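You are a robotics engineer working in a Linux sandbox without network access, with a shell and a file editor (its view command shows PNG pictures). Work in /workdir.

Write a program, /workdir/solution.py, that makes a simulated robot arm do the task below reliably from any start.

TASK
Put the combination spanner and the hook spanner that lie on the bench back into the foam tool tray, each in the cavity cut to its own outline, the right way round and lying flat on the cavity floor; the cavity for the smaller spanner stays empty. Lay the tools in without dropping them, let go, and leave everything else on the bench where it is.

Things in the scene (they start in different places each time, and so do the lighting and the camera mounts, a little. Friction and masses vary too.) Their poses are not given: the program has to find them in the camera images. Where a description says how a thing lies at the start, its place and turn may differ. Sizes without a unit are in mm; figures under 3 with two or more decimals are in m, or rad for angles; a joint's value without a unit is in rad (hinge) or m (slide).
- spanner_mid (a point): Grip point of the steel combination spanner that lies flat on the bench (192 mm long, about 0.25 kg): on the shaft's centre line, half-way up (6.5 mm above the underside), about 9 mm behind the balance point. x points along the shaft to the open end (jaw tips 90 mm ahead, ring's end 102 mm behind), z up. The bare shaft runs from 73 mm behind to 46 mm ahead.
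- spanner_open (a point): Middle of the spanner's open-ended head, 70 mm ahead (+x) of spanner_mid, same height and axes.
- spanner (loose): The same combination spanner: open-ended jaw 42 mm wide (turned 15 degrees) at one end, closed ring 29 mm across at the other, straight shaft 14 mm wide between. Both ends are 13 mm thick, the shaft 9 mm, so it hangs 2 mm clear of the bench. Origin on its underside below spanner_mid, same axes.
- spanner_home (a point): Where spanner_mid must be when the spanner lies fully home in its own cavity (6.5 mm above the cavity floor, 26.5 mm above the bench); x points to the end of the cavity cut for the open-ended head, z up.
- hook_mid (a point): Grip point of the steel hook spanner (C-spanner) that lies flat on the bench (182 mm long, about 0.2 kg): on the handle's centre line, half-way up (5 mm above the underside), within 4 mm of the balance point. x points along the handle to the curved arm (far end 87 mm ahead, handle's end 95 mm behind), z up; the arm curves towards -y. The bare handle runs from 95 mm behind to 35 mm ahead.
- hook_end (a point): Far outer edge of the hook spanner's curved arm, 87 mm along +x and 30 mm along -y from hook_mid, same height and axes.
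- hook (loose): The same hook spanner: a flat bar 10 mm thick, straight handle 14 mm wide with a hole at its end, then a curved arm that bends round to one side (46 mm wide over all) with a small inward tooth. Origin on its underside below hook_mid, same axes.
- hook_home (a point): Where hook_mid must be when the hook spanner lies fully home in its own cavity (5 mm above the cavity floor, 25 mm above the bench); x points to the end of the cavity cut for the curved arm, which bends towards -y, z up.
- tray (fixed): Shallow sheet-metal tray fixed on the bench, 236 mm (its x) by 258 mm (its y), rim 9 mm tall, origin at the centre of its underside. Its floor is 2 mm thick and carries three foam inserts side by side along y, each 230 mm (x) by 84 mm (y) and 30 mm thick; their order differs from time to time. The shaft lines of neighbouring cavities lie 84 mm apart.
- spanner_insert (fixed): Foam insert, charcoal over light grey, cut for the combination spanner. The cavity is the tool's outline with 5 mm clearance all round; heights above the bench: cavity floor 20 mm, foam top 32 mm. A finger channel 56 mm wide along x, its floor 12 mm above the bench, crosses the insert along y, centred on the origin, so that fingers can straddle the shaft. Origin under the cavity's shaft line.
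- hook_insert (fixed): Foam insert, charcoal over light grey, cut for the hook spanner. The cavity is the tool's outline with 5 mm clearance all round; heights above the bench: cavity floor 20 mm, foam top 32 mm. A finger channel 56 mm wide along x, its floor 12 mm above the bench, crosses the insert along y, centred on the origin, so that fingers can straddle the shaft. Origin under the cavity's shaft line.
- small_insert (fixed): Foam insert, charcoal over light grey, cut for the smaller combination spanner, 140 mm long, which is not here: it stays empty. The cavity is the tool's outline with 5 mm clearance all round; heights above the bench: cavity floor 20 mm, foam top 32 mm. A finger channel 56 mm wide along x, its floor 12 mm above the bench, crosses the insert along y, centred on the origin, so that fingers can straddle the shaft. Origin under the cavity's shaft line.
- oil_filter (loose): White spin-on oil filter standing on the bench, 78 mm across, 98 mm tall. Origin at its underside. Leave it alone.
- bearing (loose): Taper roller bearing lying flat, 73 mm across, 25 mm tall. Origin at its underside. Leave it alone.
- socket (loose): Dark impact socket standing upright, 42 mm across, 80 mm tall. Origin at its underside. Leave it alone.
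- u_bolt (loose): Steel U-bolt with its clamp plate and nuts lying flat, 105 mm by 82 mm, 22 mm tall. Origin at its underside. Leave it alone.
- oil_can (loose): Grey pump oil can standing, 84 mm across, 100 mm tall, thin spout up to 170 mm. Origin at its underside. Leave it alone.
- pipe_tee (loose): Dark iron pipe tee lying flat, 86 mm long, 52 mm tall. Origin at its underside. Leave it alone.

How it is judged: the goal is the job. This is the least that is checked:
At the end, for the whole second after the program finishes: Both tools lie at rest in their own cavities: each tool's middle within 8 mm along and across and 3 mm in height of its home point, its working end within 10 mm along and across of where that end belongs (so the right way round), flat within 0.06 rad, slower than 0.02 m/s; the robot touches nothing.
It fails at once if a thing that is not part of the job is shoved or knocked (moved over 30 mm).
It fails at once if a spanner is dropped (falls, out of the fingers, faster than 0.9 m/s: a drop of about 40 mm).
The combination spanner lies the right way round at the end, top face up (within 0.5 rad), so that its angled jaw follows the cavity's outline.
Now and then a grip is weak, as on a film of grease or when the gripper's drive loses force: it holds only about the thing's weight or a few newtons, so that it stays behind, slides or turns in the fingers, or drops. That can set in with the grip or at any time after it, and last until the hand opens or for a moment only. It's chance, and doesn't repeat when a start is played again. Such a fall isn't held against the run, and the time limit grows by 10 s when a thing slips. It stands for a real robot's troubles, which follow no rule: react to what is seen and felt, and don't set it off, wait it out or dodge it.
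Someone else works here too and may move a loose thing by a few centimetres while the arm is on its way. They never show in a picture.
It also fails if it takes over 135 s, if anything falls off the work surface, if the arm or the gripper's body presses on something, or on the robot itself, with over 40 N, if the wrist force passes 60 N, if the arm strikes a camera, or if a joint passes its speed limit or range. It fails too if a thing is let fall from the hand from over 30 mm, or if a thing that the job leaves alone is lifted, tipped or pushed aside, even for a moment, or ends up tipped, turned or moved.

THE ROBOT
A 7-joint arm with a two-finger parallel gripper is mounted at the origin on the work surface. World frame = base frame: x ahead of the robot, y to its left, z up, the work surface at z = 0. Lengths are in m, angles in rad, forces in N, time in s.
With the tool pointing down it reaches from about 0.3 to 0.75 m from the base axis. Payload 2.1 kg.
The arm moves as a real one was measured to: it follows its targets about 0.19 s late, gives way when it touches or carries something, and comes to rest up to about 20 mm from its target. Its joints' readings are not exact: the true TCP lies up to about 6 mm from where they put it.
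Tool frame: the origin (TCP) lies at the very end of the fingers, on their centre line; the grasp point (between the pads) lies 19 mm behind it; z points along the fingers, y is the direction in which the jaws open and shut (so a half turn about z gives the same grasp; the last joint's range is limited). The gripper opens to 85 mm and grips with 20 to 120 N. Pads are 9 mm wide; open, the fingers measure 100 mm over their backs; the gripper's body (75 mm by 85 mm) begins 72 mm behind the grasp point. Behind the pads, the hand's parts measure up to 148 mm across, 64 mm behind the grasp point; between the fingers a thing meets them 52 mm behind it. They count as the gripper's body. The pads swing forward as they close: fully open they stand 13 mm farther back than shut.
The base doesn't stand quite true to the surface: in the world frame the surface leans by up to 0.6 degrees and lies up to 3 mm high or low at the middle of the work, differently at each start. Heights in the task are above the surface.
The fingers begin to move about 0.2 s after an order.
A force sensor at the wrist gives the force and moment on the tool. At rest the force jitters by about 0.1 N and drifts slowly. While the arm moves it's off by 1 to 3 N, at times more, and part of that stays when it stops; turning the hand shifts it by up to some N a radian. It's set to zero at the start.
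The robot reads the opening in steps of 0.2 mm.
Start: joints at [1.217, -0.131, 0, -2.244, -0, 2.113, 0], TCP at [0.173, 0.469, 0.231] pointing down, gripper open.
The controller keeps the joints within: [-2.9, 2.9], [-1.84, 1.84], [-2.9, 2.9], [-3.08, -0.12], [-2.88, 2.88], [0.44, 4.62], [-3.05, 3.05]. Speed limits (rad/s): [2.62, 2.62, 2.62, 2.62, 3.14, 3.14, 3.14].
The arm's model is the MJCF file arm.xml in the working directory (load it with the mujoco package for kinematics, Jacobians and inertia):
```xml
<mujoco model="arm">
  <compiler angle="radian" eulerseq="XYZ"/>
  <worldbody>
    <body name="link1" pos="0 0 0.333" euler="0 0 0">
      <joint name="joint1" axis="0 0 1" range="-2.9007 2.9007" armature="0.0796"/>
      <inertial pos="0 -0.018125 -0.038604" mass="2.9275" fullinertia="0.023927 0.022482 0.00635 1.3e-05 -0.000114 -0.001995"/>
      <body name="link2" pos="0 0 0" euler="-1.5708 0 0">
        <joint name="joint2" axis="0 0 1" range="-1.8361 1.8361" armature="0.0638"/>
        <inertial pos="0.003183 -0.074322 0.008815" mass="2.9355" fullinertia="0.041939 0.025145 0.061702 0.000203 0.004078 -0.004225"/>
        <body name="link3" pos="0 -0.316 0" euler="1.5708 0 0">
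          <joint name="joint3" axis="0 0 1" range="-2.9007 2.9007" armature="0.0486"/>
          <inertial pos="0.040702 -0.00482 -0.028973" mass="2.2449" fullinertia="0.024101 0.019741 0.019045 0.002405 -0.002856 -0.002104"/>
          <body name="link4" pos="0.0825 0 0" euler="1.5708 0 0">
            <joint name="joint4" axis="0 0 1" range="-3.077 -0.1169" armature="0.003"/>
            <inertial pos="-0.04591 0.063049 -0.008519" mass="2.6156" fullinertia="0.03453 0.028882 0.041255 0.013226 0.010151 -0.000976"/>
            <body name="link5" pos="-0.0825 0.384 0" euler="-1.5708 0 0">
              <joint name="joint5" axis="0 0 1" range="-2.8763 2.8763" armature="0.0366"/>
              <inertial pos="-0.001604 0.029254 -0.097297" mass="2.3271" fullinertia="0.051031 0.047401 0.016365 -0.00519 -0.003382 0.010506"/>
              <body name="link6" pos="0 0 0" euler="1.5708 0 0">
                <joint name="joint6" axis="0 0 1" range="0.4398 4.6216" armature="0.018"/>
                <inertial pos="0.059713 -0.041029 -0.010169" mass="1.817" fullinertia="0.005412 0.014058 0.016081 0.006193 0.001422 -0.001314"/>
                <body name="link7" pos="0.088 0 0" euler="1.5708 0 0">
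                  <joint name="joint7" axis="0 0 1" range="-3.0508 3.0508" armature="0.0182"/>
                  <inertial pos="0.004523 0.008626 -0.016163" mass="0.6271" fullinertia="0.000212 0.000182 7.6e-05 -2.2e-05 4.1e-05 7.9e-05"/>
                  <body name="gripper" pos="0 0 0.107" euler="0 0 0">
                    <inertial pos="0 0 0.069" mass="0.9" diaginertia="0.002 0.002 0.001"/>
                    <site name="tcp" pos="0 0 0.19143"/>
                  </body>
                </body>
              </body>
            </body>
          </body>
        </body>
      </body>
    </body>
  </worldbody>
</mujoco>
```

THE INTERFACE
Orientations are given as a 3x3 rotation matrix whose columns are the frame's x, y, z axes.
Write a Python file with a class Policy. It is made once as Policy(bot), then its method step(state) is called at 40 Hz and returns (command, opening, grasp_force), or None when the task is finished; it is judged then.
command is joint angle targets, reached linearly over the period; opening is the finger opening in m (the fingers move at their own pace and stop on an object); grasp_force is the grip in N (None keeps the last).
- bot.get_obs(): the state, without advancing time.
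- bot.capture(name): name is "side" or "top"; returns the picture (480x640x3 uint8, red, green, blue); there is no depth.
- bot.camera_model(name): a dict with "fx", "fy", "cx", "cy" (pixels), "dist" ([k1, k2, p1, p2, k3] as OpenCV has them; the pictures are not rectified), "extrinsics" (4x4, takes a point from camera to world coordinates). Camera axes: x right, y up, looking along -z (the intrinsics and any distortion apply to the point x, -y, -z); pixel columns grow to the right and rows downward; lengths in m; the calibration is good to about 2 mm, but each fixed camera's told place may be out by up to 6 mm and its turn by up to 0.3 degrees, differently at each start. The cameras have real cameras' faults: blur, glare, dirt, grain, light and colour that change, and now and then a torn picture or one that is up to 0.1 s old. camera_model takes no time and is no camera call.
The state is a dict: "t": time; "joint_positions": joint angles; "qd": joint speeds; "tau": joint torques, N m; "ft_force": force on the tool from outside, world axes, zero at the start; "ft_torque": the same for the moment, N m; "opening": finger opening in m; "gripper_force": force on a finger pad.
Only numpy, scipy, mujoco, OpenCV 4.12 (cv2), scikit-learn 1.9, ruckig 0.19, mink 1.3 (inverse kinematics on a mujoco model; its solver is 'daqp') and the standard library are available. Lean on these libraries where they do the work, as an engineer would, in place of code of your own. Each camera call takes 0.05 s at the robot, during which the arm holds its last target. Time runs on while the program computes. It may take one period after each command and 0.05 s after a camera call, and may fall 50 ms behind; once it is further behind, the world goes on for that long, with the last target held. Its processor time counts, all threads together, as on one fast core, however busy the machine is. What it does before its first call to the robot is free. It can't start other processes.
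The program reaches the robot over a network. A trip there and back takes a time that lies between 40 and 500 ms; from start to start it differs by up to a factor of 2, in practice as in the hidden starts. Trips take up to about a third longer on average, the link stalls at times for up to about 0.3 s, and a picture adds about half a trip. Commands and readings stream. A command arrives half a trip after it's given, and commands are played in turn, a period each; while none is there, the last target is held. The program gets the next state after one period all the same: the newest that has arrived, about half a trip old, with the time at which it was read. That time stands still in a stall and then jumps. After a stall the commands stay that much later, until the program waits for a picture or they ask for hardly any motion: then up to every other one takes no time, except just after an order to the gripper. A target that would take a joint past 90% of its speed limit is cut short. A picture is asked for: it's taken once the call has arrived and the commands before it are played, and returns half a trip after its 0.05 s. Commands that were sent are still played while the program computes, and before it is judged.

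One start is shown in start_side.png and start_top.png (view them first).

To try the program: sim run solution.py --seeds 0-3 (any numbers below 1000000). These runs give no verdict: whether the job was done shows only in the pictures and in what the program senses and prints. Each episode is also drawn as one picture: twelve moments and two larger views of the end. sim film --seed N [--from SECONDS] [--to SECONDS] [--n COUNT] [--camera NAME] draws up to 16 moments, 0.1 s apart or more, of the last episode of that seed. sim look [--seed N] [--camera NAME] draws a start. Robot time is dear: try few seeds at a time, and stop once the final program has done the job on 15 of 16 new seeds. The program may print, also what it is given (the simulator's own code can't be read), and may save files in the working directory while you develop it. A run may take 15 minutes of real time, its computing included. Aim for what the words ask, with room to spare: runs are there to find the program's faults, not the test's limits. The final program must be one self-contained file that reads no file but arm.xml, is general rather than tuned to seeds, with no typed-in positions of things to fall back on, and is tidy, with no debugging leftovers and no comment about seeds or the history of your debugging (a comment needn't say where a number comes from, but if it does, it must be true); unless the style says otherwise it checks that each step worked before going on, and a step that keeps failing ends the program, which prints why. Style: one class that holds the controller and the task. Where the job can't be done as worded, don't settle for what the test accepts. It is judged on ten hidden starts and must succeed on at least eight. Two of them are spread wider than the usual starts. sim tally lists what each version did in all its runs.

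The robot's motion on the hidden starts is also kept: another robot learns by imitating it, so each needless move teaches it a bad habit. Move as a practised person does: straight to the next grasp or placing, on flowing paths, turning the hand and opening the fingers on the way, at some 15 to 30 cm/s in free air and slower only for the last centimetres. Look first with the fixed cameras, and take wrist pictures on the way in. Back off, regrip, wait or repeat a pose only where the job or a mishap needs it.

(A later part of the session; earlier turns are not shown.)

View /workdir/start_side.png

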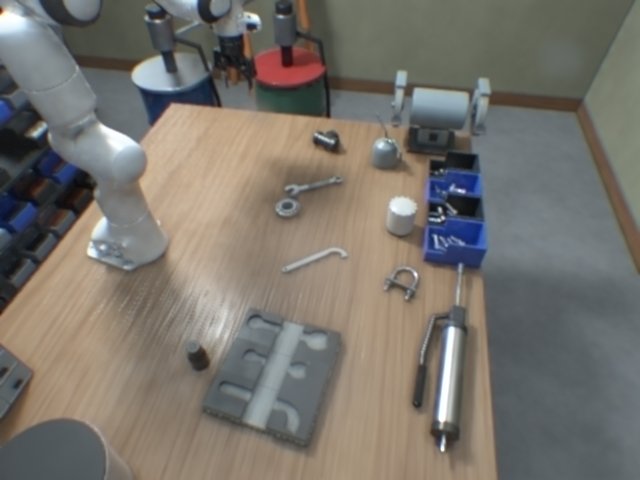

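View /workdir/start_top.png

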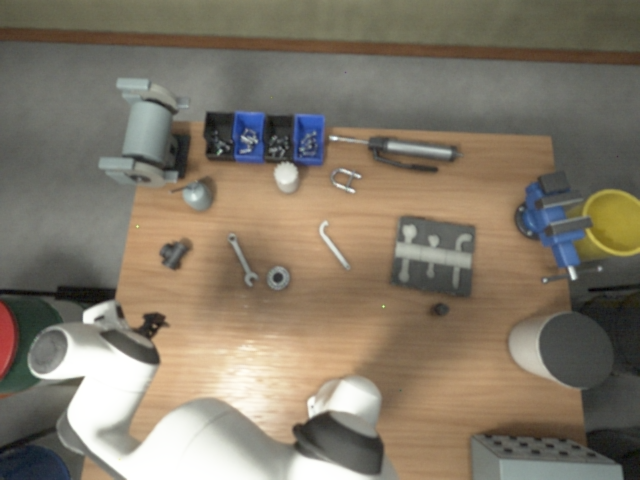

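```bash
cd /workdir; wc -l solution.py; awk 'length>120' solution.py | wc -l; sed -n 1,470p solution.py
```

```bash
cd /workdir; sed -n '471,$p' solution.py
```

```text
1014 solution.py
0
"""Put the combination spanner and the hook spanner back into their foam cavities.

Vision: layered outline models of the tray and the tools are fitted to high-pass filtered
pictures. The held tool is measured again just above its cavity, in the same camera as the
tray, so that the errors of the camera mount and of the arm's readings drop out.
Motion: blended jerk-limited paths, sent through an inverse model of the arm's soft servo.
Heights are found by touch.

A hand pose is (x, y, z, yaw) of the TCP, pointing down. A thing's pose is
(x, y, z, yaw, pitch) of its origin. Units are m, rad, N and s unless marked mm.
"""
import itertools

import cv2
import mink
import mujoco
import numpy as np
import ruckig
from scipy import ndimage, optimize
from scipy.spatial.transform import Rotation

DT = 0.025
STILL = np.zeros(7)

# The arm's servo, fitted to recorded torques: joint springs and dampers, Cartesian ones at
# the flange, a dry friction and a constant load for each joint, and a weight at the hand that
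# the servo does not carry.
JOINT_STIFFNESS = np.diag([40.0, 30, 50, 25, 35, 25, 10])
JOINT_DAMPING = np.diag([4.0, 6, 5, 5, 3, 2, 1])
FLANGE_STIFFNESS = np.diag([400.0, 400, 400, 15, 15, 15])
FLANGE_DAMPING = np.diag([37.0, 37, 37, 2, 2, 2])
FRICTION = np.array([0.96, 1.23, 0.0, 0.9, 0.0, 0.77, 0.54])
JOINT_LOAD = np.array([-0.54, -0.46, 0.4, -0.07, 0.0, -0.245, 0.02])
HAND_WEIGHT, HAND_WEIGHT_X = 2.6, -0.05
SERVO_DELAY = 0.1
WRIST_TURN_LIMIT = 2.95
# Mean calibration errors, measured in trials: of the TCP against the arm's readings, outwards
# and in azimuth, and of the cavity's centre line against the side camera's view of it.
RADIAL_ERROR, AZIMUTH_ERROR, SIGHT_ERROR = -0.007, 0.008, 0.001

TRAVEL_SPEED, LIFT_SPEED, TOUCH_SPEED, TURN_SPEED = 0.28, 0.18, 0.035, 1.7
SLOW_STRETCH = 0.022     # the end of a way down, taken at TOUCH_SPEED
BUMP_FORCE = 22.0
GRIP_FORCE = 60.0
GRASP_OPENING, RELEASE_OPENING = 0.048, 0.034
HOLDING = (0.006, 0.018)  # the opening that is read with a shaft between the pads
HOVER = 0.065            # height of the fingertips over a tool while looking at it
PLACE_HOVER = 0.054      # height of a held tool's underside while it is lined up
OVER_TRAY, OVER_THINGS, OVER_SPOUT = 0.048, 0.12, 0.19   # travel heights
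DIP_ROOM = 0.027         # added in carrying, for the low end of a tool that has turned in the pads
SEATED, CAUGHT = 0.004, 0.0095   # how far above the floor a tool stops; between them, a look decides
MAX_GRASPS = 5           # for each tool
TRIES = 3                # for any other step
TIME_BUDGET = 122.0

FOAM_TOP, FOAM_DARK, CAVITY_FLOOR, CHANNEL_FLOOR = 0.032, 0.024, 0.020, 0.012
INSERT_PITCH, SHAFT_OFFSET = 0.084, 0.0075
TOOLS = ("spanner", "hook")
THICKNESS = {"spanner": 0.013, "hook": 0.010}
WEIGHT = {"spanner": 2.45, "hook": 2.0}
BALANCE = {"spanner": 0.007, "hook": 0.0}

CAMERAS = ("top", "side")
PICTURE_SIZE = (480, 640)
MAP_X, MAP_Y, MAP_STEP = (0.12, 0.92), (-0.62, 0.68), 0.004   # the searched part of the bench
OUTLINE_HALF = 170       # outlines are distance maps with 1 mm cells, this far from the origin
LENS_BLUR, SHADING_BLUR = 1.1, 1.5   # pixels
# A fit's score is the share of the picture's detail that it explains.
FAINT_FIT, GOOD_FIT, CLEAR_FIT, SURE_FIT = 0.25, 0.35, 0.45, 0.68


def wrap(angle):
    return (angle + np.pi) % (2 * np.pi) - np.pi


def heading(yaw):
    return np.array([np.cos(yaw), np.sin(yaw)])


def to_world(pose, points):
    return Rotation.from_euler("ZY", pose[3:5]).apply(points) + pose[:3]


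def reading_error(point):
    """Where the TCP is, less where the arm's readings put it, in x and y."""
    x, y = point[:2]
    return RADIAL_ERROR * heading(np.arctan2(y, x)) + AZIMUTH_ERROR * np.array([-y, x])


def box_corners(half_x, half_y, heights):
    return np.array(list(itertools.product((-half_x, half_x), (-half_y, half_y), heights)))


class Policy:
    def __init__(self, bot):
        cv2.setNumThreads(1)
        self.model = mujoco.MjModel.from_xml_path("arm.xml")
        self.data = mujoco.MjData(self.model)
        self.configuration = mink.Configuration(self.model)
        self.make_outlines()

        self.bot = bot
        self.cameras = {name: dict(bot.camera_model(name)) for name in CAMERAS}
        self.state = bot.get_obs()
        self.q = np.array(self.state["joint_positions"])     # where the arm is meant to be
        self.command = self.q.copy()
        self.opening = 0.085
        self.payload = 0.0
        self.trips = []                  # measured network round trips
        self.start_pose = self.hand_pose(self.q)

        self.views = {}                  # latest picture of each camera, with what derives from it
        self.backdrop = {}               # pictures of the tray without the tool that is sought
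        self.tray = self.order = None    # the tray's pose, and its inserts from -y to +y
        self.clearance = {}              # distance maps to obstacles
        self.covered = dict.fromkeys(CAMERAS, False)     # the pixels that tall things cover
        self.tools = {}                  # latest pose of each tool
        self.touch_level = 0.0           # TCP height at which the open fingers last met the bench
        self.tray_level = None           # `level` of a tool that went home, see pick()
        self.script = self.job()

    def step(self, state):
        self.state = state
        try:
            next(self.script)
        except StopIteration:
            return None
        except RuntimeError as reason:
            self.say(f"stopped, because {reason}")
            return None
        return self.command, self.opening, GRIP_FORCE

    def say(self, text):
        print(f"{self.state['t']:.1f} s: {text}")

    # ------------------------------------------------------------------ the task

    def job(self):
        self.survey()
        todo, tries = list(self.plan_order()), dict.fromkeys(TOOLS, 0)
        laid = outcome = None
        while todo:
            name = todo[0]
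            if tries[name] == MAX_GRASPS or self.state["t"] > TIME_BUDGET:
                raise RuntimeError(f"the {name} is not in its cavity after {tries[name]} tries")
            grasp, home, turn = self.plan_grasp(name, self.hand_pose(self.q))
            yield from self.travel(grasp + [0, 0, HOVER, 0], opening=self.finger_room(name))
            self.capture("side")
            if laid:                     # this picture also shows the tool that was just laid in
                (other, doubtful), laid = laid, None
                if not self.seen_home(other, doubtful):
                    if not (yield from self.find_again(other)):
                        todo.insert(0, other)
                    continue

            tries[name] += 1
            before = outcome
            # A tool that the side camera cannot make out is taken where both cameras just found it.
            if self.look_again(name) or before == "is not where it lay":
                outcome = yield from self.put_away(name, home, turn)
            else:
                outcome = "is not where it lay"
            if outcome in ("is seated", "may not lie flat") and len(todo) > 1:
                laid = (todo.pop(0), outcome != "is seated")
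                continue
            if outcome == "is seated":
                yield from self.rise(0.1)
                self.capture("side")
                if self.seen_home(name):
                    break
                outcome = "is not seen in its cavity"
            self.say(f"the {name} {outcome}")
            place_known = outcome == "stayed behind" and outcome != before and self.on_bench(name)
            if not place_known and (yield from self.find_again(name)):
                todo.pop(0)
        self.say("both tools lie in their cavities")

    def put_away(self, name, home, turn):
        """From above the tool to the open hand at its cavity; returns how it went."""
        grasp = self.hand_for(name, self.tools[name], turn, near_yaw=self.hand_pose(self.q)[3])
        self.limit_turn(grasp)
        level = yield from self.pick(name, grasp)
        if level is None:
            yield from self.release(self.finger_room(name))
            return "stayed behind"
        if self.tray_level is not None and self.on_bench(name):
            level = np.clip(self.tray_level, level - 0.007, level + 0.007)
        self.payload, width = WEIGHT[name], self.state["opening"]

        over_cavity = np.r_[home[:2], level + PLACE_HOVER, home[3]]
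        for _ in range(2):
            stopped_at = yield from self.travel(over_cavity, carried=True, stop=self.hand_empty)
            if stopped_at is None:
                break
            if self.hand_empty():
                self.payload = 0.0
                return "stayed behind" if np.linalg.norm(stopped_at[:2] - grasp[:2]) < 0.04 else "slipped out"
            self.say(f"the {name} snagged on the way, lifting it clear")
            yield from self.settle()
            self.rebase()
            yield from self.rise(max(OVER_THINGS, stopped_at[2] + 0.03))
        else:
            raise RuntimeError(f"the {name} keeps running into something on the way")
        outcome = yield from self.place(name, turn, level, width)
        yield from self.release(RELEASE_OPENING)
        return outcome

    def pick(self, name, grasp):
        """Grip the tool. Returns its level, the TCP height that would put it on the bench, or None."""
        on_bench = self.on_bench(name)
        goal = grasp + [0, 0, self.touch_level, 0]
        rest_force = self.state["ft_force"][2]
        self.opening = self.finger_room(name)
        for depth in (0.011, 0.02) if on_bench else (0.0,):
            yield from self.lower(goal - [0, 0, depth, 0])
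            yield from self.settle(until=lambda: self.state["ft_force"][2] - rest_force > 4.0)
            hand = self.hand_pose(self.state["joint_positions"])
            touching = self.state["ft_force"][2] - rest_force > 2.5 or hand[2] > goal[2] - depth + 0.004
            if touching:
                break
        if on_bench and not touching:
            raise RuntimeError(f"the fingers do not find the bench beside the {name}")

        # The pads swing forward as they close, so the hand eases off the surface meanwhile.
        self.rebase()
        swing, self.opening = 0.003 * (self.opening / GRASP_OPENING) ** 2, 0.0
        if touching:
            yield from self.rise(hand[2] + swing + 0.001)
        yield from self.settle(0.3 if touching else 0.6)
        if self.state["gripper_force"] < 0.7 * GRIP_FORCE and not self.hand_empty():
            self.say(f"the grip on the {name} is weak, gripping again")
            self.opening = min(RELEASE_OPENING, self.finger_room(name))
            yield from self.hold(0.45)
            self.opening = 0.0
            yield from self.settle(0.6)
        self.rebase()
        if not HOLDING[0] < self.state["opening"] < HOLDING[1]:
            return None
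        if on_bench:
            self.touch_level = np.clip(hand[2], -0.012, 0.008)
        return self.hand_pose(self.q)[2] - grasp[2]

    def place(self, name, turn, level, width):
        """Line the held tool up by sight and press it lightly onto the cavity floor."""
        aim = self.home(name) + [0, SIGHT_ERROR, 0, 0, 0]
        slid = False
        for attempt in range(TRIES):
            yield from self.hold(0.1)
            self.capture("side")
            if not slid and self.state["opening"] < width - 0.0005:
                slid, level = True, level + 0.004    # the pads close a little as a tool slides to their tips
            pose = self.see_held(name, turn, level)
            if pose is None:
                return "slipped out" if self.hand_empty() else "is not seen in the hand"
            hand = self.hand_pose(self.q)
            swing = wrap(aim[3] - pose[3])
            offset = Rotation.from_euler("z", swing).apply(hand[:3] - pose[:3])
            goal = np.r_[aim[:2] + offset[:2], level + CAVITY_FLOOR, hand[3] + swing]
            yield from self.lower(goal - [0, 0, 0.009, 0], self.hand_empty)
            yield from self.settle()
            self.rebase()
            gap = self.hand_pose(self.q)[2] - goal[2]
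            if self.hand_empty():
                return "slipped out"
            if gap < CAUGHT:
                if self.on_bench(name) and not slid:
                    self.tray_level = level + min(gap, SEATED)
                return "is seated" if gap < SEATED and not slid else "may not lie flat"
            if attempt < TRIES - 1:
                self.say(f"the {name} caught on the foam, lining it up again")
                level += np.clip(gap - (FOAM_TOP - CAVITY_FLOOR), -0.003, 0.003)
                yield from self.rise(level + PLACE_HOVER - 0.005)
        return "does not go in"

    def release(self, opening):
        """Open the fingers, but never on a tool that is still up in the air."""
        if self.payload and not self.hand_empty() and self.hand_pose(self.q)[2] > FOAM_TOP + 0.014:
            yield from self.lower(self.hand_pose(self.q) * [1, 1, 0, 1] + [0, 0, FOAM_TOP - 0.004, 0])
            yield from self.settle()
            self.rebase()
        self.payload, self.opening = 0.0, opening
        yield from self.hold(0.4)

    def on_bench(self, name):
        return self.tools[name][2] == 0.0

    def hand_empty(self):
        return self.state["opening"] < HOLDING[0]

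    def find_again(self, name):
        """After a mishap: clear the cameras' view and find the tool. True if it lies home."""
        hand = self.hand_pose(self.q)
        azimuth = np.arctan2(hand[1], hand[0]) + 0.8
        lookouts = [self.start_pose]
        if azimuth < self.start_pose[3]:
            lookouts.insert(0, np.r_[0.4 * heading(azimuth), OVER_SPOUT, hand[3] + 0.8])
        for lookout in lookouts:
            yield from self.travel(lookout, opening=GRASP_OPENING)
            yield from self.hold(0.1)
            for camera in CAMERAS:
                self.capture(camera)
            shape, pose, score = self.search_anywhere(name)
            if score > CLEAR_FIT or (score > GOOD_FIT and lookout is lookouts[-1]):
                break
        else:
            raise RuntimeError(f"the {name} is nowhere to be seen")
        if shape != name:
            raise RuntimeError(f"the {name} has fallen upside down, and this program cannot turn it over")
        at_home = self.check_home(name, pose)
        self.tools[name] = self.home(name) if at_home else pose
        if not at_home:
            self.tray_level = None
        return at_home

    def check_home(self, name, pose):
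        """Whether both ends of a tool at pose are in place; says so if they are."""
        ends = [[-0.09, 0, 0], [0.08, 0, 0]]
        error = to_world(pose, ends) - to_world(self.home(name), ends)
        error = error @ Rotation.from_euler("z", self.tray[3]).as_matrix()
        if np.any(np.abs(error) > [0.008, 0.0075, 0.0055]):
            return False
        along, across, _ = 1000 * np.abs(error).max(0)
        self.say(f"the {name} is home, its ends within {along:.1f} mm along and {across:.1f} mm across")
        return True

    # ------------------------------------------------------------------ planning

    def plan_order(self):
        """The order with the least travel, unless one tool lies in the way of gripping the other."""
        def cost(order):
            hand, total = self.start_pose, 0.0
            for name in order:
                grasp, home, _ = self.plan_grasp(name, hand)
                total += self.effort(hand, grasp) + self.effort(grasp, home)
                hand = home
            return total + 200 * (GRASP_OPENING - self.finger_room(order[0]))
        return min(itertools.permutations(TOOLS), key=cost)

    def plan_grasp(self, name, hand):
        """Hand poses at the tool and at its cavity, and the hand's turn against the tool."""
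        options = []
        for turn in (0.0, np.pi):
            grasp, home = (self.hand_for(name, tool, turn) for tool in (self.tools[name], self.home(name)))
            cost = self.effort(hand, grasp) + self.effort(grasp, home)
            cost += 50 * self.limit_turn(grasp) + 300 * self.limit_turn(home)
            wrist_housing = grasp[:2] + 0.09 * heading(grasp[3])
            cost += 3 * (self.room(wrist_housing, "tall") < 0.04)
            options.append((cost, grasp, home, turn))
        return min(options, key=lambda option: option[0])[1:]

    @staticmethod
    def hand_for(name, tool, turn, near_yaw=None):
        """The hand pose, in the arm's readings, that grips a tool at its balance point."""
        point = to_world(tool, [BALANCE[name], 0, 0])
        point[:2] -= reading_error(point)
        if near_yaw is None:
            near_yaw = np.arctan2(point[1], point[0])
        return np.r_[point, near_yaw + wrap(tool[3] + turn - near_yaw)]

    def finger_room(self, name):
        """The widest useful opening at which the fingers miss the other tool and the tray."""
        obstacles = [(other, pose) for other, pose in self.tools.items() if other != name and self.on_bench(other)]
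        if self.on_bench(name):
            obstacles.append(("pan", self.tray))
        for opening in np.linspace(GRASP_OPENING, 0.026, 6):
            side = opening / 2 + 0.003
            fingers = to_world(self.tools[name], [[BALANCE[name], -side, 0], [BALANCE[name], side, 0]])
            if all(self.distance_to(key, pose, fingers).min() > 0.01 for key, pose in obstacles):
                break
        return float(opening)

    @staticmethod
    def limit_turn(pose):
        """Keep the pose's yaw within the last joint's range; returns the angle cut off."""
        turn = pose[3] - np.arctan2(pose[1], pose[0])
        excess = turn - np.clip(turn, -WRIST_TURN_LIMIT, WRIST_TURN_LIMIT)
        pose[3] -= excess
        return abs(excess)

    @staticmethod
    def effort(start, goal):
        return max(np.linalg.norm(goal[:2] - start[:2]) / TRAVEL_SPEED,
                   abs(goal[3] - start[3]) / TURN_SPEED) + 0.2 * abs(goal[3] - start[3])

    def home(self, name):
        across = (self.order.index(name) - 1) * INSERT_PITCH + SHAFT_OFFSET
        return np.r_[to_world(self.tray, [0, across, CAVITY_FLOOR]), self.tray[3], 0.0]

    # ------------------------------------------------------------------ motion

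    def hand_pose(self, q):
        self.data.qpos[:] = q
        mujoco.mj_kinematics(self.model, self.data)
        site = self.data.site("tcp")
        rough_yaw = q[0] + q[2] - q[6]
        return np.r_[site.xpos, rough_yaw + wrap(np.arctan2(site.xmat[3], site.xmat[0]) - rough_yaw)]

    def rebase(self):
        """Go on from where the resting arm really is; this also takes any pressure off."""
        self.q = np.array(self.state["joint_positions"])

    def solve_path(self, poses):
        """Joint path from self.q through hand poses. Joints 3 and 5 are left where they are."""
        hand = mink.FrameTask("tcp", "site", position_cost=1.0, orientation_cost=0.3)
        posture = mink.PostureTask(self.model, cost=[0, 0, 30, 0, 30, 0, 0])
        posture.set_target(self.q)
        self.configuration.update(self.q)
        path = []
        for pose in [poses[0], *poses, poses[-1]]:
            down = mink.SO3(np.r_[0.0, heading(pose[3] / 2), 0.0])
            hand.set_target(mink.SE3.from_rotation_and_translation(down, pose[:3]))
            velocity = mink.solve_ik(self.configuration, [hand, posture], DT, "daqp", 1e-9, limits=[])
            self.configuration.integrate_inplace(velocity, DT)
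            path.append(self.configuration.q)
        path = np.array(path[1:])
        if np.linalg.norm(self.hand_pose(path[-1])[:3] - poses[-1][:3]) > 0.005:
            raise RuntimeError(f"{poses[-1][:3].round(3)} is out of reach")
        fade = np.clip(1 - np.arange(len(path)) / min(12, len(path) - 1), 0, 1)
        return path + np.outer(fade ** 2 * (3 - 2 * fade), self.q - path[0])

    def servo(self, q, velocity=STILL, acceleration=STILL, direction=STILL):
        """Set the joint target that makes the soft arm pass through q."""
        model, data = self.model, self.data
        self.q = q
        data.qpos[:] = q
        mujoco.mj_fwdPosition(model, data)
        hand, site = model.body("gripper").id, data.site("tcp")
        flange, inertial = np.zeros((6, 7)), np.zeros(7)
        mujoco.mj_jacBody(model, data, flange[:3], flange[3:], hand)
        mujoco.mj_mulM(model, data, inertial, acceleration)
        torque = (inertial + (JOINT_DAMPING + flange.T @ FLANGE_DAMPING @ flange) @ velocity
                  + FRICTION * direction + JOINT_LOAD)
        for weight, x in ((HAND_WEIGHT, HAND_WEIGHT_X), (self.payload, 0.0)):
            mujoco.mj_applyFT(model, data, [0, 0, weight], np.zeros(3), site.xpos + x * site.xmat[::3], hand, torque)
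        target = q + np.linalg.solve(JOINT_STIFFNESS + flange.T @ FLANGE_STIFFNESS @ flange, torque)
        self.command = np.clip(target, model.jnt_range[:, 0] + 0.01, model.jnt_range[:, 1] - 0.01)

    def follow(self, poses, stop=lambda: False, order=(0, None)):
        """Run along hand poses, with an order (tick, opening) to the fingers on the way.

        Brakes when stop() says so or when the hand pushes hard on something, and then
        returns the hand pose at which that was read.
        """
        path = self.solve_path(poses)
        rest_force = np.array(self.state["ft_force"])
        stopped_at, pushes, i = None, 0, 0
        while i < len(path):
            pushes = pushes + 1 if np.linalg.norm(self.state["ft_force"] - rest_force) > BUMP_FORCE else 0
            if stopped_at is None and (pushes > 2 or stop()):
                stopped_at = self.hand_pose(self.state["joint_positions"])
                ticks = i + np.r_[0, np.cumsum(np.linspace(1, 0, 8 if pushes else 14))]
                brake = [np.interp(ticks, np.arange(len(path)), joint) for joint in path.T]
                path = np.vstack([path[:i], np.transpose(brake)])
            near = path[np.clip(np.arange(i - 2, i + 3), 0, len(path) - 1)]
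            rates = np.diff(near, axis=0) / DT
            self.servo(path[i], rates[1:3].mean(0), (rates[2:] - rates[:2]).mean(0) / (2 * DT),
                       np.tanh(rates / 0.001).mean(0))
            if i == order[0] and order[1] is not None:
                self.opening = order[1]
            i += 1
            yield
        return stopped_at

    def hold(self, seconds):
        self.servo(self.q)
        for _ in range(round(seconds / DT)):
            yield

    def settle(self, seconds=0.0, until=lambda: False):
        """Wait until the readings show the arm at rest, after the last command or with until() true."""
```

```text
        seen_at = self.state["t"] + np.median(self.trips) + SERVO_DELAY + seconds
        self.servo(self.q)
        while self.state["t"] < seen_at + 1.0:
            if np.abs(self.state["qd"]).max() < 0.02 and (self.state["t"] >= seen_at or until()):
                break
            yield

    @staticmethod
    def ramp(distance, speed, turn=0.0):
        """Jerk-limited progress from 0 to 1, one value a period, for a move with a turn."""
        size = max(abs(distance) / speed, abs(turn) / TURN_SPEED, 1e-3)
        request, trajectory = ruckig.InputParameter(1), ruckig.Trajectory(1)
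        request.target_position = [size]
        request.max_velocity, request.max_acceleration, request.max_jerk = [1.0], [3.2], [20.0]
        ruckig.Ruckig(1).calculate(request, trajectory)
        times = np.linspace(0, trajectory.duration, int(np.ceil(trajectory.duration / DT)) + 1)
        return np.array([trajectory.at_time(t)[0][0] for t in times]) / size

    @staticmethod
    def compose(start, moves):
        """Hand poses from overlapping moves, each (change of pose, first tick, ramp)."""
        ticks = np.arange(max(first + len(ramp) for _, first, ramp in moves))
        return start + sum(np.outer(ramp[np.clip(ticks - first, 0, len(ramp) - 1)], change)
                           for change, first, ramp in moves)

    def rise(self, height):
        start = self.hand_pose(self.q)
        lift = height - start[2]
        yield from self.follow(self.compose(start, [([0, 0, lift, 0], 0, self.ramp(lift, LIFT_SPEED))]))

    def travel(self, goal, carried=False, opening=None, stop=lambda: False):
        """One arc: going across starts, and coming down begins, as early as the obstacles allow."""
        start, goal = self.hand_pose(self.q), goal.copy()
        self.limit_turn(goal)
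        change = (goal - start) * [1, 1, 0, 1]
        across = self.ramp(np.linalg.norm(change[:2]), TRAVEL_SPEED, change[3])
        need = np.array([self.needed_height(start + share * change, carried) for share in across])
        sweep = np.linalg.norm(change[:2]) + 0.1 * abs(change[3])
        from_ends = np.minimum(across, 1 - across) * sweep
        if carried:
            need = np.maximum(need, OVER_TRAY + np.minimum(DIP_ROOM, 0.5 * from_ends))
        need[from_ends < 0.003] = -1.0
        apex = max(need.max() + 0.012, start[2], goal[2])
        up, fastest = self.ramp(apex - start[2], LIFT_SPEED), self.ramp(apex - goal[2], LIFT_SPEED)

        def clears(poses, first):
            return np.all(poses[first:first + len(across), 2] >= need)

        for first in range(len(up)):
            moves = [([0, 0, apex - start[2], 0], 0, up), (change, first, across)]
            if clears(self.compose(start, moves), first):
                break
        end = first + len(across)
        for begin in range(max(0, len(up) - 10), max(end, len(up)) + 3, 3):
            stretched = np.linspace(0, len(fastest) - 1, max(len(fastest), end - begin))
            down = np.interp(stretched, np.arange(len(fastest)), fastest)
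            poses = self.compose(start, moves + [([0, 0, goal[2] - apex, 0], begin, down)])
            if clears(poses, first):
                break
        return (yield from self.follow(poses, stop, (first + len(across) // 4, opening)))

    def lower(self, goal, stop=lambda: False):
        """Line up over the goal while coming down, and take the last stretch slowly."""
        start = self.hand_pose(self.q)
        change = (goal - start) * [1, 1, 0, 1]
        slow_part = min(SLOW_STRETCH, start[2] - goal[2])
        fast_part = start[2] - goal[2] - slow_part
        across = self.ramp(np.linalg.norm(change[:2]), 0.1, 2 * change[3])
        fast = self.ramp(fast_part, LIFT_SPEED)
        first = max(0, len(across) + 5 - len(fast))
        poses = self.compose(start, [(change, 0, across), ([0, 0, -fast_part, 0], first, fast),
                                     ([0, 0, -slow_part, 0], max(0, first + len(fast) - 12),
                                      self.ramp(slow_part, TOUCH_SPEED))])
        yield from self.follow(poses, stop)

    def room(self, points, kind):
        """Least distance from points on the bench to an obstacle of a kind."""
        cells = (np.reshape(points, (-1, 2)) - [MAP_X[0], MAP_Y[0]]) / MAP_STEP
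        return ndimage.map_coordinates(self.clearance[kind], cells.T, order=1, mode="nearest").min()

    def needed_height(self, pose, carried):
        """Least fingertip height at a place: over the tray, the other things or the can's spout."""
        reach, tall_margin = (0.105, 0.025) if carried else (0.0, 0.07)
        points = pose[:2] + np.outer(np.linspace(-reach, reach, 9), heading(pose[3]))
        if self.room(points, "tall") < tall_margin:
            return OVER_SPOUT
        return OVER_THINGS if self.room(points, "any") < 0.05 else OVER_TRAY

    # ------------------------------------------------------------------ shapes

    def make_outlines(self):
        """Signed distance maps of the tools and of the foam; the figures here are in mm."""
        cells = np.arange(-OUTLINE_HALF, OUTLINE_HALF + 1, dtype=np.float32)
        x, y = np.meshgrid(cells, cells)

        def box(y, x0, x1, y0, y1):
            a, b = np.maximum(x0 - x, x - x1), np.maximum(y0 - y, y - y1)
            return np.hypot(np.maximum(a, 0), np.maximum(b, 0)) + np.minimum(np.maximum(a, b), 0)

        def spanner(y, scale, solid):
            cos, sin = heading(np.radians(15))
            u, v = (x - 70 * scale) * cos + y * sin, y * cos - (x - 70 * scale) * sin
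            jaw = np.maximum(np.hypot(u, v) - 21 * scale, u - (16 if solid else 19) * scale)
            ring = np.hypot(x + 87.5 * scale, y) - 14.5 * scale
            if not solid:
                jaw = np.maximum(jaw, 9 - np.hypot(np.minimum(u - 0.7, 0), v))
                ring = np.maximum(ring, -4.5 - ring)
            return np.min([jaw, ring, box(y, -75 * scale, 52 * scale, -7 * scale, 7 * scale)], 0)

        def hook(y, solid):
            handle = np.hypot(x - np.clip(x, -88, 37), y) - 7
            radius = np.hypot(x - 50, y + 30)
            arm = np.max([radius - 37, 26 - radius, 38 - x, -39 - y], 0)
            if not solid:
                handle = np.maximum(handle, 3.7 - np.hypot(x + 88, y))
            return np.min([handle, arm, box(y, 70.5, 80, -39, -15 if solid else -31)], 0)

        cavity = {"spanner": lambda y: spanner(y, 1.0, True), "hook": lambda y: hook(y, True),
                  "small": lambda y: spanner(y, 0.73, True)}
        outlines = {"spanner": spanner(y, 1.0, False), "hook": hook(y, False),
                    "pan": box(y, -118, 118, -129, 129), "foam": box(y, -115, 115, -126, 126)}
        outlines["banks"] = np.maximum(outlines["foam"], 28 - np.abs(x))
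        for name in TOOLS:
            outlines[name + " upside down"] = outlines[name][::-1]
        self.orders = list(itertools.permutations(cavity))
        for order in self.orders:
            cut = np.min([cavity[name](y - 1000 * ((i - 1) * INSERT_PITCH + SHAFT_OFFSET))
                          for i, name in enumerate(order)], 0)
            outlines[order] = np.maximum(outlines["banks"], 5 - cut)
        self.outlines = {key: (value / 1000).astype(np.float32) for key, value in outlines.items()}

    def stamp(self, picture, yaw, half_size):
        """A picture on the outline grid, turned by yaw and sampled like the bench map."""
        cells = round(half_size / MAP_STEP)
        cos, sin = heading(yaw) * MAP_STEP * 1000
        matrix = np.array([[sin, cos], [cos, -sin]])
        matrix = np.c_[matrix, OUTLINE_HALF - matrix @ [cells, cells]]
        return cv2.warpAffine(picture, matrix, (2 * cells + 1, 2 * cells + 1),
                              flags=cv2.INTER_LINEAR | cv2.WARP_INVERSE_MAP,
                              borderMode=cv2.BORDER_REPLICATE)

    def distance_to(self, key, pose, points):
        """Level distance from points to the outline of a thing at pose; negative inside it."""
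        local = Rotation.from_euler("z", -pose[3]).apply(points - pose[:3])
        cells = 1000 * local[..., 1::-1] + OUTLINE_HALF
        return ndimage.map_coordinates(self.outlines[key], cells.T, order=1, mode="nearest")

    def soft_mask(self, key, grow=0.0):
        return np.clip(0.5 - (self.outlines[key] - grow) / 0.005, 0, 1)

    # ------------------------------------------------------------------ cameras

    def capture(self, camera):
        before = self.state["t"]
        picture = self.bot.capture(camera).astype(np.float32)
        self.state = self.bot.get_obs()
        self.views[camera] = {"picture": picture, "hidden": self.hidden_by_arm(camera) | self.covered[camera]}
        self.trips.append(np.clip((self.state["t"] - before - 0.05) / 1.5, 0.04, 0.7))

    def project(self, camera, points):
        lens = self.cameras[camera]
        mount, (k1, k2, _, _, k3) = np.asarray(lens["extrinsics"]), lens["dist"]
        local = (np.asarray(points) - mount[:3, 3]) @ mount[:3, :3]
        ideal = local[..., :2] / local[..., 2:] * [-1, 1]
        r2 = np.minimum(np.sum(ideal ** 2, -1, keepdims=True), 2.0)
        distorted = ideal * (1 + r2 * (k1 + r2 * (k2 + r2 * k3)))
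        return distorted * [lens["fx"], lens["fy"]] + [lens["cx"], lens["cy"]]

    @staticmethod
    def map_points(height):
        x, y = np.meshgrid(np.arange(*MAP_X, MAP_STEP), np.arange(*MAP_Y, MAP_STEP), indexing="ij")
        return np.dstack([x, y, np.full_like(x, height)])

    def bench_map(self, camera, picture, height):
        """The picture laid out on a level plane; rows run along x and columns along y."""
        pixels = self.project(camera, self.map_points(height)).astype(np.float32)
        return cv2.remap(picture, pixels, None, cv2.INTER_LINEAR, borderMode=cv2.BORDER_REPLICATE)

    def region(self, camera, points):
        """Mask of the pixels that the convex hull of the points covers."""
        mask = np.zeros(PICTURE_SIZE, np.uint8)
        hull = cv2.convexHull(self.project(camera, points).round().astype(np.int32))
        return cv2.fillConvexPoly(mask, hull, 1) > 0

    def tray_region(self, camera):
        return self.region(camera, to_world(self.tray, box_corners(0.13, 0.14, (0, FOAM_TOP))))

    def hidden_by_arm(self, camera):
        """Mask of the pixels that the arm and the hand may cover."""
        self.hand_pose(self.state["joint_positions"])
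        site = self.data.site("tcp")
        finger = self.state["opening"] / 2 + 0.012
        ring = np.array([[*heading(angle), 0] for angle in np.linspace(0, 2 * np.pi, 12, endpoint=False)])
        parts = [box_corners(0.012, finger, (0.0, -0.05)), box_corners(0.02, finger / 2 + 0.05, (-0.05, -0.1)),
                 np.vstack([0.048 * ring + [0, 0, z] for z in (-0.095, -0.3)]),
                 box_corners(0.03, 0.05, (-0.15, -0.22)) + [0.055, 0, 0]]
        parts = [part @ site.xmat.reshape(3, 3).T + site.xpos for part in parts]
        ball = np.vstack([ring, ring[:, [0, 2, 1]], ring[:, ::-1]])
        joints = [self.data.body(name).xpos + radius * ball
                  for name, radius in (("link7", 0.055), ("link5", 0.06), ("link4", 0.1), ("link2", 0.1))]
        parts += [np.vstack(pair) for pair in zip(joints, joints[1:])]
        return np.any([self.region(camera, part) for part in parts], 0)

    def patch(self, camera, points):
        """The part of the latest picture round the points, with the ray of each pixel."""
        lens, view, region = self.cameras[camera], self.views[camera], self.region(camera, points)
        left, top, width, height = cv2.boundingRect(region.astype(np.uint8))
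        if min(width, height) < 8:
            return None
        window = np.s_[top:top + height, left:left + width]
        pixels = np.dstack(np.mgrid[window][::-1]).astype(np.float32)
        matrix = np.array([[lens["fx"], 0, lens["cx"]], [0, lens["fy"], lens["cy"]], [0, 0, 1]])
        ideal = cv2.undistortPoints(pixels.reshape(-1, 1, 2), matrix, np.asarray(lens["dist"]))
        rays = np.dstack([ideal.reshape(height, width, 2) * [1, -1], -np.ones((height, width))])
        mount = np.asarray(lens["extrinsics"])
        return {"window": window, "used": (region & ~view["hidden"])[window],
                "detail": self.detail(view["picture"][window]),
                "eye": mount[:3, 3], "rays": (rays @ mount[:3, :3].T).astype(np.float32),
                "pixel": float(np.linalg.norm(mount[:3, 3] - points.mean(0)) / lens["fx"])}

    # ------------------------------------------------------------------ model fitting

    @staticmethod
    def detail(picture, blur=0.0):
        """The picture without its shading; blur makes a drawn one as soft as the lens would."""
        if blur:
            picture = cv2.GaussianBlur(picture, (7, 7), blur)
        return picture - cv2.GaussianBlur(picture, (9, 9), SHADING_BLUR)

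    def slicer(self, patch, pose):
        """A function that draws an outline, at some heights of a thing at pose, into the patch."""
        rotation = Rotation.from_euler("ZY", pose[3:5]).as_matrix().astype(np.float32)
        eye = ((patch["eye"] - pose[:3]) @ rotation).astype(np.float32) * 1000
        rays = patch["rays"] @ rotation
        slopes = rays[..., :2] / rays[..., 2:]

        def draw(key, *heights):
            distances = [cv2.remap(self.outlines[key], eye[:2] + OUTLINE_HALF + (1000 * z - eye[2]) * slopes,
                                   None, cv2.INTER_LINEAR, borderMode=cv2.BORDER_REPLICATE) for z in heights]
            return np.clip(0.5 - np.min(distances, 0) / patch["pixel"], 0, 1)
        return draw

    @staticmethod
    def unexplained(features, detail):
        """What is left of the detail when each feature gets its best colour."""
        features = features.astype(float)
        normal = features.T @ features + 1e-2 * np.eye(features.shape[1])
        return detail - features @ np.linalg.solve(normal, features.T @ detail)

    def tray_residual(self, patch, pose):
        draw = self.slicer(patch, pose)
        layers = np.maximum.accumulate([
            draw(self.order, FOAM_TOP), draw(self.order, FOAM_DARK), draw(self.order, CAVITY_FLOOR),
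            draw("banks", CAVITY_FLOOR), draw("banks", CHANNEL_FLOOR), draw("foam", CHANNEL_FLOOR),
            draw("pan", 0.009, 0.0)])
        top, dark_wall, pale_wall, floor, channel_wall, channel, rim = np.diff(layers, axis=0, prepend=np.float32(0))
        wall, floors, bench = pale_wall + channel_wall, floor + channel, 1 - layers[-1]
        inside = draw("foam", FOAM_TOP)
        by_foam, by_pan = (cv2.GaussianBlur(layers[i], (15, 15), 2.5) for i in (2, -1))
        (foam_v, foam_u), (pan_v, pan_u) = np.gradient(5 * by_foam), np.gradient(5 * by_pan)
        features = [top, dark_wall, dark_wall * foam_u, wall * inside, wall * (1 - inside), wall * foam_u,
                    floor, channel, floors * by_foam, floors * foam_u, floors * foam_v, rim,
                    bench * by_pan, bench * pan_u, bench * pan_v]
< truncated lines 264-288 >
...cale=4.0, ftol=1e-3, max_nfev=steps)
        return pose + result.x @ units, result.fun

    def fit_tray(self, camera, pose):
        """The refined pose and its score. A scan comes first, as parallel edges make false minima."""
        patch = self.patch(camera, to_world(pose, box_corners(0.138, 0.15, (0, FOAM_TOP))))
        if patch is None or patch["used"].sum() < 1000:
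            return pose, 0.0
        for axis, steps in ((1, 5), (0, 3)):
            scan = [np.r_[to_world(pose, 0.003 * i * np.eye(3)[axis]), pose[3:]] for i in range(-steps, steps + 1)]
            pose = min(scan, key=lambda p: np.sum(self.tray_residual(patch, p) ** 2))
        pose, left = self.refine(lambda p: self.tray_residual(patch, p), pose, [0, 1, 3], 12)
        return pose, 1 - np.mean(left ** 2) / np.mean(patch["detail"][patch["used"]] ** 2)

    def background(self, camera):
        """The latest picture without the sought tool: the tray's backdrop, and plain bench."""
        view, earlier = self.views[camera], self.backdrop[camera]
        if "background" not in view:
            plain = cv2.medianBlur(view["picture"].astype(np.uint8), 25)
            tray = self.tray_region(camera)
            seen = tray & ~view["hidden"]
            gain = np.median((view["picture"][seen] + 1) / (earlier[seen] + 1), 0) if seen.any() else 1.0
            blend = cv2.blur(tray.astype(np.float32), (9, 9))[..., None]
            view["background"] = (blend * earlier * gain + (1 - blend) * plain).astype(np.float32)
        return view["background"]

    def fit_tool(self, shape, pose, cameras, free=(0, 1, 3)):
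        """The refined pose, and the share of the detail round it that the tool explains."""
        patches = []
        for camera in cameras:
            patch = self.patch(camera, to_world(pose, box_corners(0.12, 0.045, (0, 0.013))))
            if patch is not None and patch["used"].sum() > 200:
                patch["background"] = self.background(camera)[patch["window"]]
                patches.append(patch)
        if not patches:
            return pose, 0.0
        bare = [(p["detail"] - self.detail(p["background"]))[p["used"]] for p in patches]
        scales = [np.sqrt(np.mean(b ** 2)) + 1e-6 for b in bare]
        pose, left = self.refine(lambda at: np.vstack([self.tool_residual(p, shape, at) / s
                                                       for p, s in zip(patches, scales)]), pose, list(free))
        return pose, 1 - np.mean(left ** 2)

    # ------------------------------------------------------------------ finding things

    def survey(self):
        """Find the tray, the tools and the obstacles before the arm moves."""
        for attempt in range(TRIES):
            for camera in CAMERAS:
                self.capture(camera)
                self.backdrop[camera] = self.views[camera]["picture"]
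            missing = "tray"
            if self.find_tray():
                self.tools = {}
                for missing in TOOLS:
                    pose, score = self.find_on_bench(missing)
                    if score < (GOOD_FIT if attempt else CLEAR_FIT):
                        break
                    self.tools[missing] = pose
                else:
                    self.map_obstacles()
                    return
        raise RuntimeError(f"the {missing} cannot be made out in the pictures")

    def find_tray(self):
        """Pose and insert order of the tray; the cameras are then shifted to agree on it."""
        half, slack = 0.164, 10
        maps = []
        for camera in CAMERAS:
            colour = np.log(self.bench_map(camera, self.views[camera]["picture"], 0.028) + 10)
            light, warmth = colour[..., 1], colour[..., 0] - colour[..., 2]
            maps.append([light - cv2.GaussianBlur(light, (0, 0), 6), warmth])
        maps = np.array(maps)

        def match(layers, foam, yaw):
            """Best score and place for dark foam on a colourless tray."""
            dark, colourless = -self.stamp(foam, yaw, half), -self.stamp(pan, yaw, half)
            templates = (dark - cv2.GaussianBlur(dark, (0, 0), 6), colourless)
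            scores = sum(cv2.matchTemplate(np.ascontiguousarray(layer), template, cv2.TM_CCOEFF_NORMED)
                         for layer, template in zip(layers, templates))
            return scores.max(), np.array(np.unravel_index(scores.argmax(), scores.shape))

        pan, foams = self.soft_mask("foam"), {order: self.soft_mask(order) for order in self.orders}
        both, typical = maps.sum(0), np.mean(list(foams.values()), 0)
        (_, corner), rough_yaw = max(((match(both, typical, yaw), yaw) for yaw in np.radians(np.arange(0, 180, 6))),
                                     key=lambda found: found[0][0])
        corner, size = np.maximum(corner - slack, 0), 2 * (round(half / MAP_STEP) + slack) + 1
        areas = maps[..., corner[0]:corner[0] + size, corner[1]:corner[1] + size]
        options = (([match(area, foams[order], yaw) for area in areas], order, yaw) for order in self.orders
                   for yaw in rough_yaw + np.radians([-3, 0, 3, 177, 180, 183]))
        matches, self.order, yaw = max(options, key=lambda option: sum(score for score, _ in option[0]))
        guesses = [np.r_[(corner + cell) * MAP_STEP + half + [MAP_X[0], MAP_Y[0]], 0, wrap(yaw), 0]
                   for _, cell in matches]
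        poses, scores = zip(*map(self.fit_tray, CAMERAS, guesses))
        if min(scores) < FAINT_FIT or max(scores) < CLEAR_FIT or np.abs(poses[0] - poses[1]).max() > 0.04:
            return False
        self.tray = np.mean(poses, 0)
        for camera, pose in zip(CAMERAS, poses):
            shift = np.eye(4)
            shift[:3, :3] = Rotation.from_euler("z", self.tray[3] - pose[3]).as_matrix()
            shift[:3, 3] = self.tray[:3] - shift[:3, :3] @ pose[:3]
            self.cameras[camera]["extrinsics"] = shift @ self.cameras[camera]["extrinsics"]
        return True

    def find_on_bench(self, name):
        """Pose and score of a tool. Each camera is fitted on its own, as their mounts err differently."""
        best = (None, 0.0)
        for guess in self.candidates(name, CAMERAS, 0.0, count=6):
            poses, scores = zip(*(self.fit_tool(name, guess, [camera]) for camera in CAMERAS))
            pose = np.mean(poses, 0) if min(scores) > max(scores) - 0.25 else poses[np.argmax(scores)]
            best = max(best, (pose, (np.mean(scores) + max(scores)) / 2), key=lambda fit: fit[1])
            if best[1] > SURE_FIT:
                break
        return best

    def candidates(self, shape, cameras, height, near=None, within=0.07, turns=6, count=2):
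        """Rough poses at which something steel-coloured has the outline; anywhere, or near a pose."""
        points = self.map_points(height)
        allowed = np.abs(np.linalg.norm(points[..., :2], axis=2) - 0.535) < 0.275
        yaws = np.radians(np.arange(0, 360, 6))
        apart = 10 if near is None else 4
        if near is not None:
            allowed = np.linalg.norm(points[..., :2] - near[:2], axis=2) < within
            yaws = near[3] + np.radians(6 * np.arange(-turns, turns + 1))
        steel = 0
        for camera in cameras:
            view = self.views[camera]
            blue = np.log((view["picture"][..., 2] + 10) / (self.background(camera)[..., 2] + 10))
            seen = ~view["hidden"]
            for other, pose in self.tools.items():
                if other != shape.split()[0] and np.all(pose == self.home(other)):
                    seen &= ~self.region(camera, to_world(pose, box_corners(0.105, 0.012, (0.01,))))
            steel = steel + self.bench_map(camera, np.tanh(3 * blue) * seen, height + 0.011)
        body = self.soft_mask(shape)
        rim = self.soft_mask(shape, 0.009) - body
        kernel = body / body.sum() - rim / rim.sum()
        scores = np.array([cv2.filter2D(steel, -1, self.stamp(kernel, yaw, 0.116)) for yaw in yaws]) * allowed
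        poses = []
        while len(poses) < count and scores.max() > 0:
            turn, row, column = np.unravel_index(scores.argmax(), scores.shape)
            poses.append(np.r_[points[row, column], yaws[turn], 0])
            alike = np.abs(wrap(yaws - yaws[turn])) < 0.4
            scores[alike, max(row - apart, 0):row + apart + 1, max(column - apart, 0):column + apart + 1] = 0
        return poses

    def best_fit(self, shape, guesses, cameras, free=(0, 1, 3), enough=SURE_FIT):
        """Fit the guesses in turn until one is convincing."""
        best = (None, 0.0)
        for guess in guesses:
            best = max(best, self.fit_tool(shape, guess, cameras, free), key=lambda fit: fit[1])
            if best[1] > enough:
                break
        return best

    def look_again(self, name):
        """Update the tool's pose from the side picture, in case someone has moved it."""
        known = self.tools[name]
        for attempt in range(2):
            if attempt:
                self.capture("side")
            guesses = [np.r_[pose[:4], known[4]] for pose in self.candidates(name, ["side"], known[2], known)]
            pose, score = self.best_fit(name, guesses + [known], ["side"])
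            self.rebase()
            if score > (GOOD_FIT if attempt else CLEAR_FIT):
                if np.linalg.norm(pose[:2] - known[:2]) < 0.007 and abs(wrap(pose[3] - known[3])) < 0.05:
                    pose = np.r_[(pose[:2] + known[:2]) / 2, known[2:]]
                self.tools[name] = pose
                return True
        return False

    def see_held(self, name, turn, level):
        """Pose of the tool in the hand, from the side picture and its known height, or None."""
        for attempt in range(2):
            if attempt:
                self.capture("side")
            self.rebase()
            if self.hand_empty():
                break
            hand = self.hand_pose(self.q)
            yaw = hand[3] - turn
            guess = np.r_[hand[:2] + reading_error(hand) - BALANCE[name] * heading(yaw), hand[2] - level, yaw, 0.0]
            guesses = self.candidates(name, ["side"], guess[2], guess, within=0.035, turns=0)
            pose, score = self.best_fit(name, guesses + [guess], ["side"])
            if score < CLEAR_FIT or abs(pose[3] - yaw) > 0.025:
                # A dip of one end looks much like a turn in the pads: the better fit decides.
                middle = pose if score > GOOD_FIT else guess
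                enough = np.clip(score - 0.1, 0.5, SURE_FIT)
                dips = [np.r_[middle[:3], yaw, dip] for dip in (0.0, 0.1, -0.1, 0.2, -0.2, 0.32, -0.32, 0.45, -0.45)]
                dipped, dipped_score = self.best_fit(name, dips, ["side"], (0, 1, 4), enough)
                if dipped_score > score + 0.02 - 0.4 * abs(middle[3] - yaw):
                    pose, score = dipped, dipped_score
            if score > GOOD_FIT:
                return pose
        return None

    def seen_home(self, name, doubtful=False):
        """Whether the side picture shows the tool home; in doubt both cameras measure its height."""
        home, cameras, free = self.home(name), ["side"], (0, 1, 3)
        if doubtful:
            self.capture("top")
            cameras, free = CAMERAS, range(5)
            outline = self.region("top", to_world(home, box_corners(0.1, 0.02, (0.01,))))
            if self.views["top"]["hidden"][outline].mean() > 0.2:
                return False
        guesses = [home] + self.candidates(name, cameras, CAVITY_FLOOR, home, within=0.012, turns=0, count=1)
        pose, score = self.best_fit(name, guesses, cameras, free, CLEAR_FIT)
        if score < FAINT_FIT or not self.check_home(name, pose):
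            return False
        self.tools[name] = home
        view = self.views["side"]
        self.backdrop["side"] = np.where(view["hidden"][..., None], self.backdrop["side"], view["picture"])
        return True

    def search_anywhere(self, name):
        """Shape, pose and score of a tool that may lie on the bench or on the tray, either face up."""
        guesses = [self.home(name)]
        for height in (0.0, 0.016, FOAM_TOP):
            guesses += self.candidates(name, CAMERAS, height)
        fits = sorted((self.fit_tool(name, guess, CAMERAS, range(5)) for guess in guesses), key=lambda fit: -fit[1])
        shape, (pose, score) = name, fits[0]
        turned_over = name + " upside down"
        guesses = [pose] + self.candidates(turned_over, CAMERAS, pose[2], count=1)
        other_pose, other_score = self.best_fit(turned_over, guesses, CAMERAS, range(5), enough=1.0)
        if other_score > max(score + 0.03, GOOD_FIT):
            shape, pose, score = turned_over, other_pose, other_score
        if (pose[2] < 0.008 and abs(pose[4]) < 0.06) or self.distance_to("pan", self.tray, pose[None, :3]) > 0.04:
            pose, _ = self.fit_tool(shape, pose * [1, 1, 0, 1, 0], CAMERAS)
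        return shape, pose, score

    def map_obstacles(self):
        """Distance maps to anything that is not wood and to what stands tall, and what that hides."""
        not_wood = {}
        for camera in CAMERAS:
            picture = cv2.GaussianBlur(self.views[camera]["picture"], (0, 0), 1.2)
            bench = cv2.medianBlur(picture.astype(np.uint8), 101)
            change = np.log((picture + 5) / (bench + np.float32(5)))
            warmth = np.log((picture[..., 0] + 5) / (picture[..., 2] + 5))
            wood = self.region(camera, box_corners(0.2, 0.3, (0,)) + [0.5, 0.1, 0])
            contrast = np.median(warmth[wood]) - np.median(warmth[self.tray_region(camera)])
            greyer = change[..., 2] - change[..., 0] > np.clip(0.33 * contrast, 0.07, 0.17)
            not_wood[camera] = np.float32(greyer | (np.abs(change.mean(2)) > np.clip(0.7 * contrast, 0.2, 0.35)))
        known = self.views["top"]["hidden"] | self.tray_region("top")
        for pose in self.tools.values():
            known |= self.region("top", to_world(pose, box_corners(0.108, 0.035, (0.01,)) - [0.005, 0.01, 0]))
        not_wood["top"][known] = 0
        things = self.bench_map("top", not_wood["top"], 0.02) > 0.5
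        tall = np.all([self.bench_map(camera, not_wood[camera], height) > 0.5
                       for camera in CAMERAS for height in (0.03, 0.055, 0.08)], 0)
        for kind, mask in (("any", things), ("tall", tall)):
            solid = ndimage.binary_opening(mask, np.ones((4, 4)))
            self.clearance[kind] = MAP_STEP * ndimage.distance_transform_edt(~solid)

        columns = np.zeros(PICTURE_SIZE, np.uint8)
        for height in np.linspace(0, 0.1, 11):
            pixels = self.project("side", self.map_points(height)[self.clearance["tall"] < 0.015])
            columns[tuple(np.clip(pixels[:, ::-1].round().astype(int), 0, np.subtract(PICTURE_SIZE, 1)).T)] = 1
        bulky = cv2.morphologyEx(not_wood["side"], cv2.MORPH_OPEN, np.ones((9, 9))) * ~self.tray_region("side")
        self.covered["side"] = cv2.dilate(cv2.dilate(columns, np.ones((5, 5))) * bulky, np.ones((7, 7))) > 0
```

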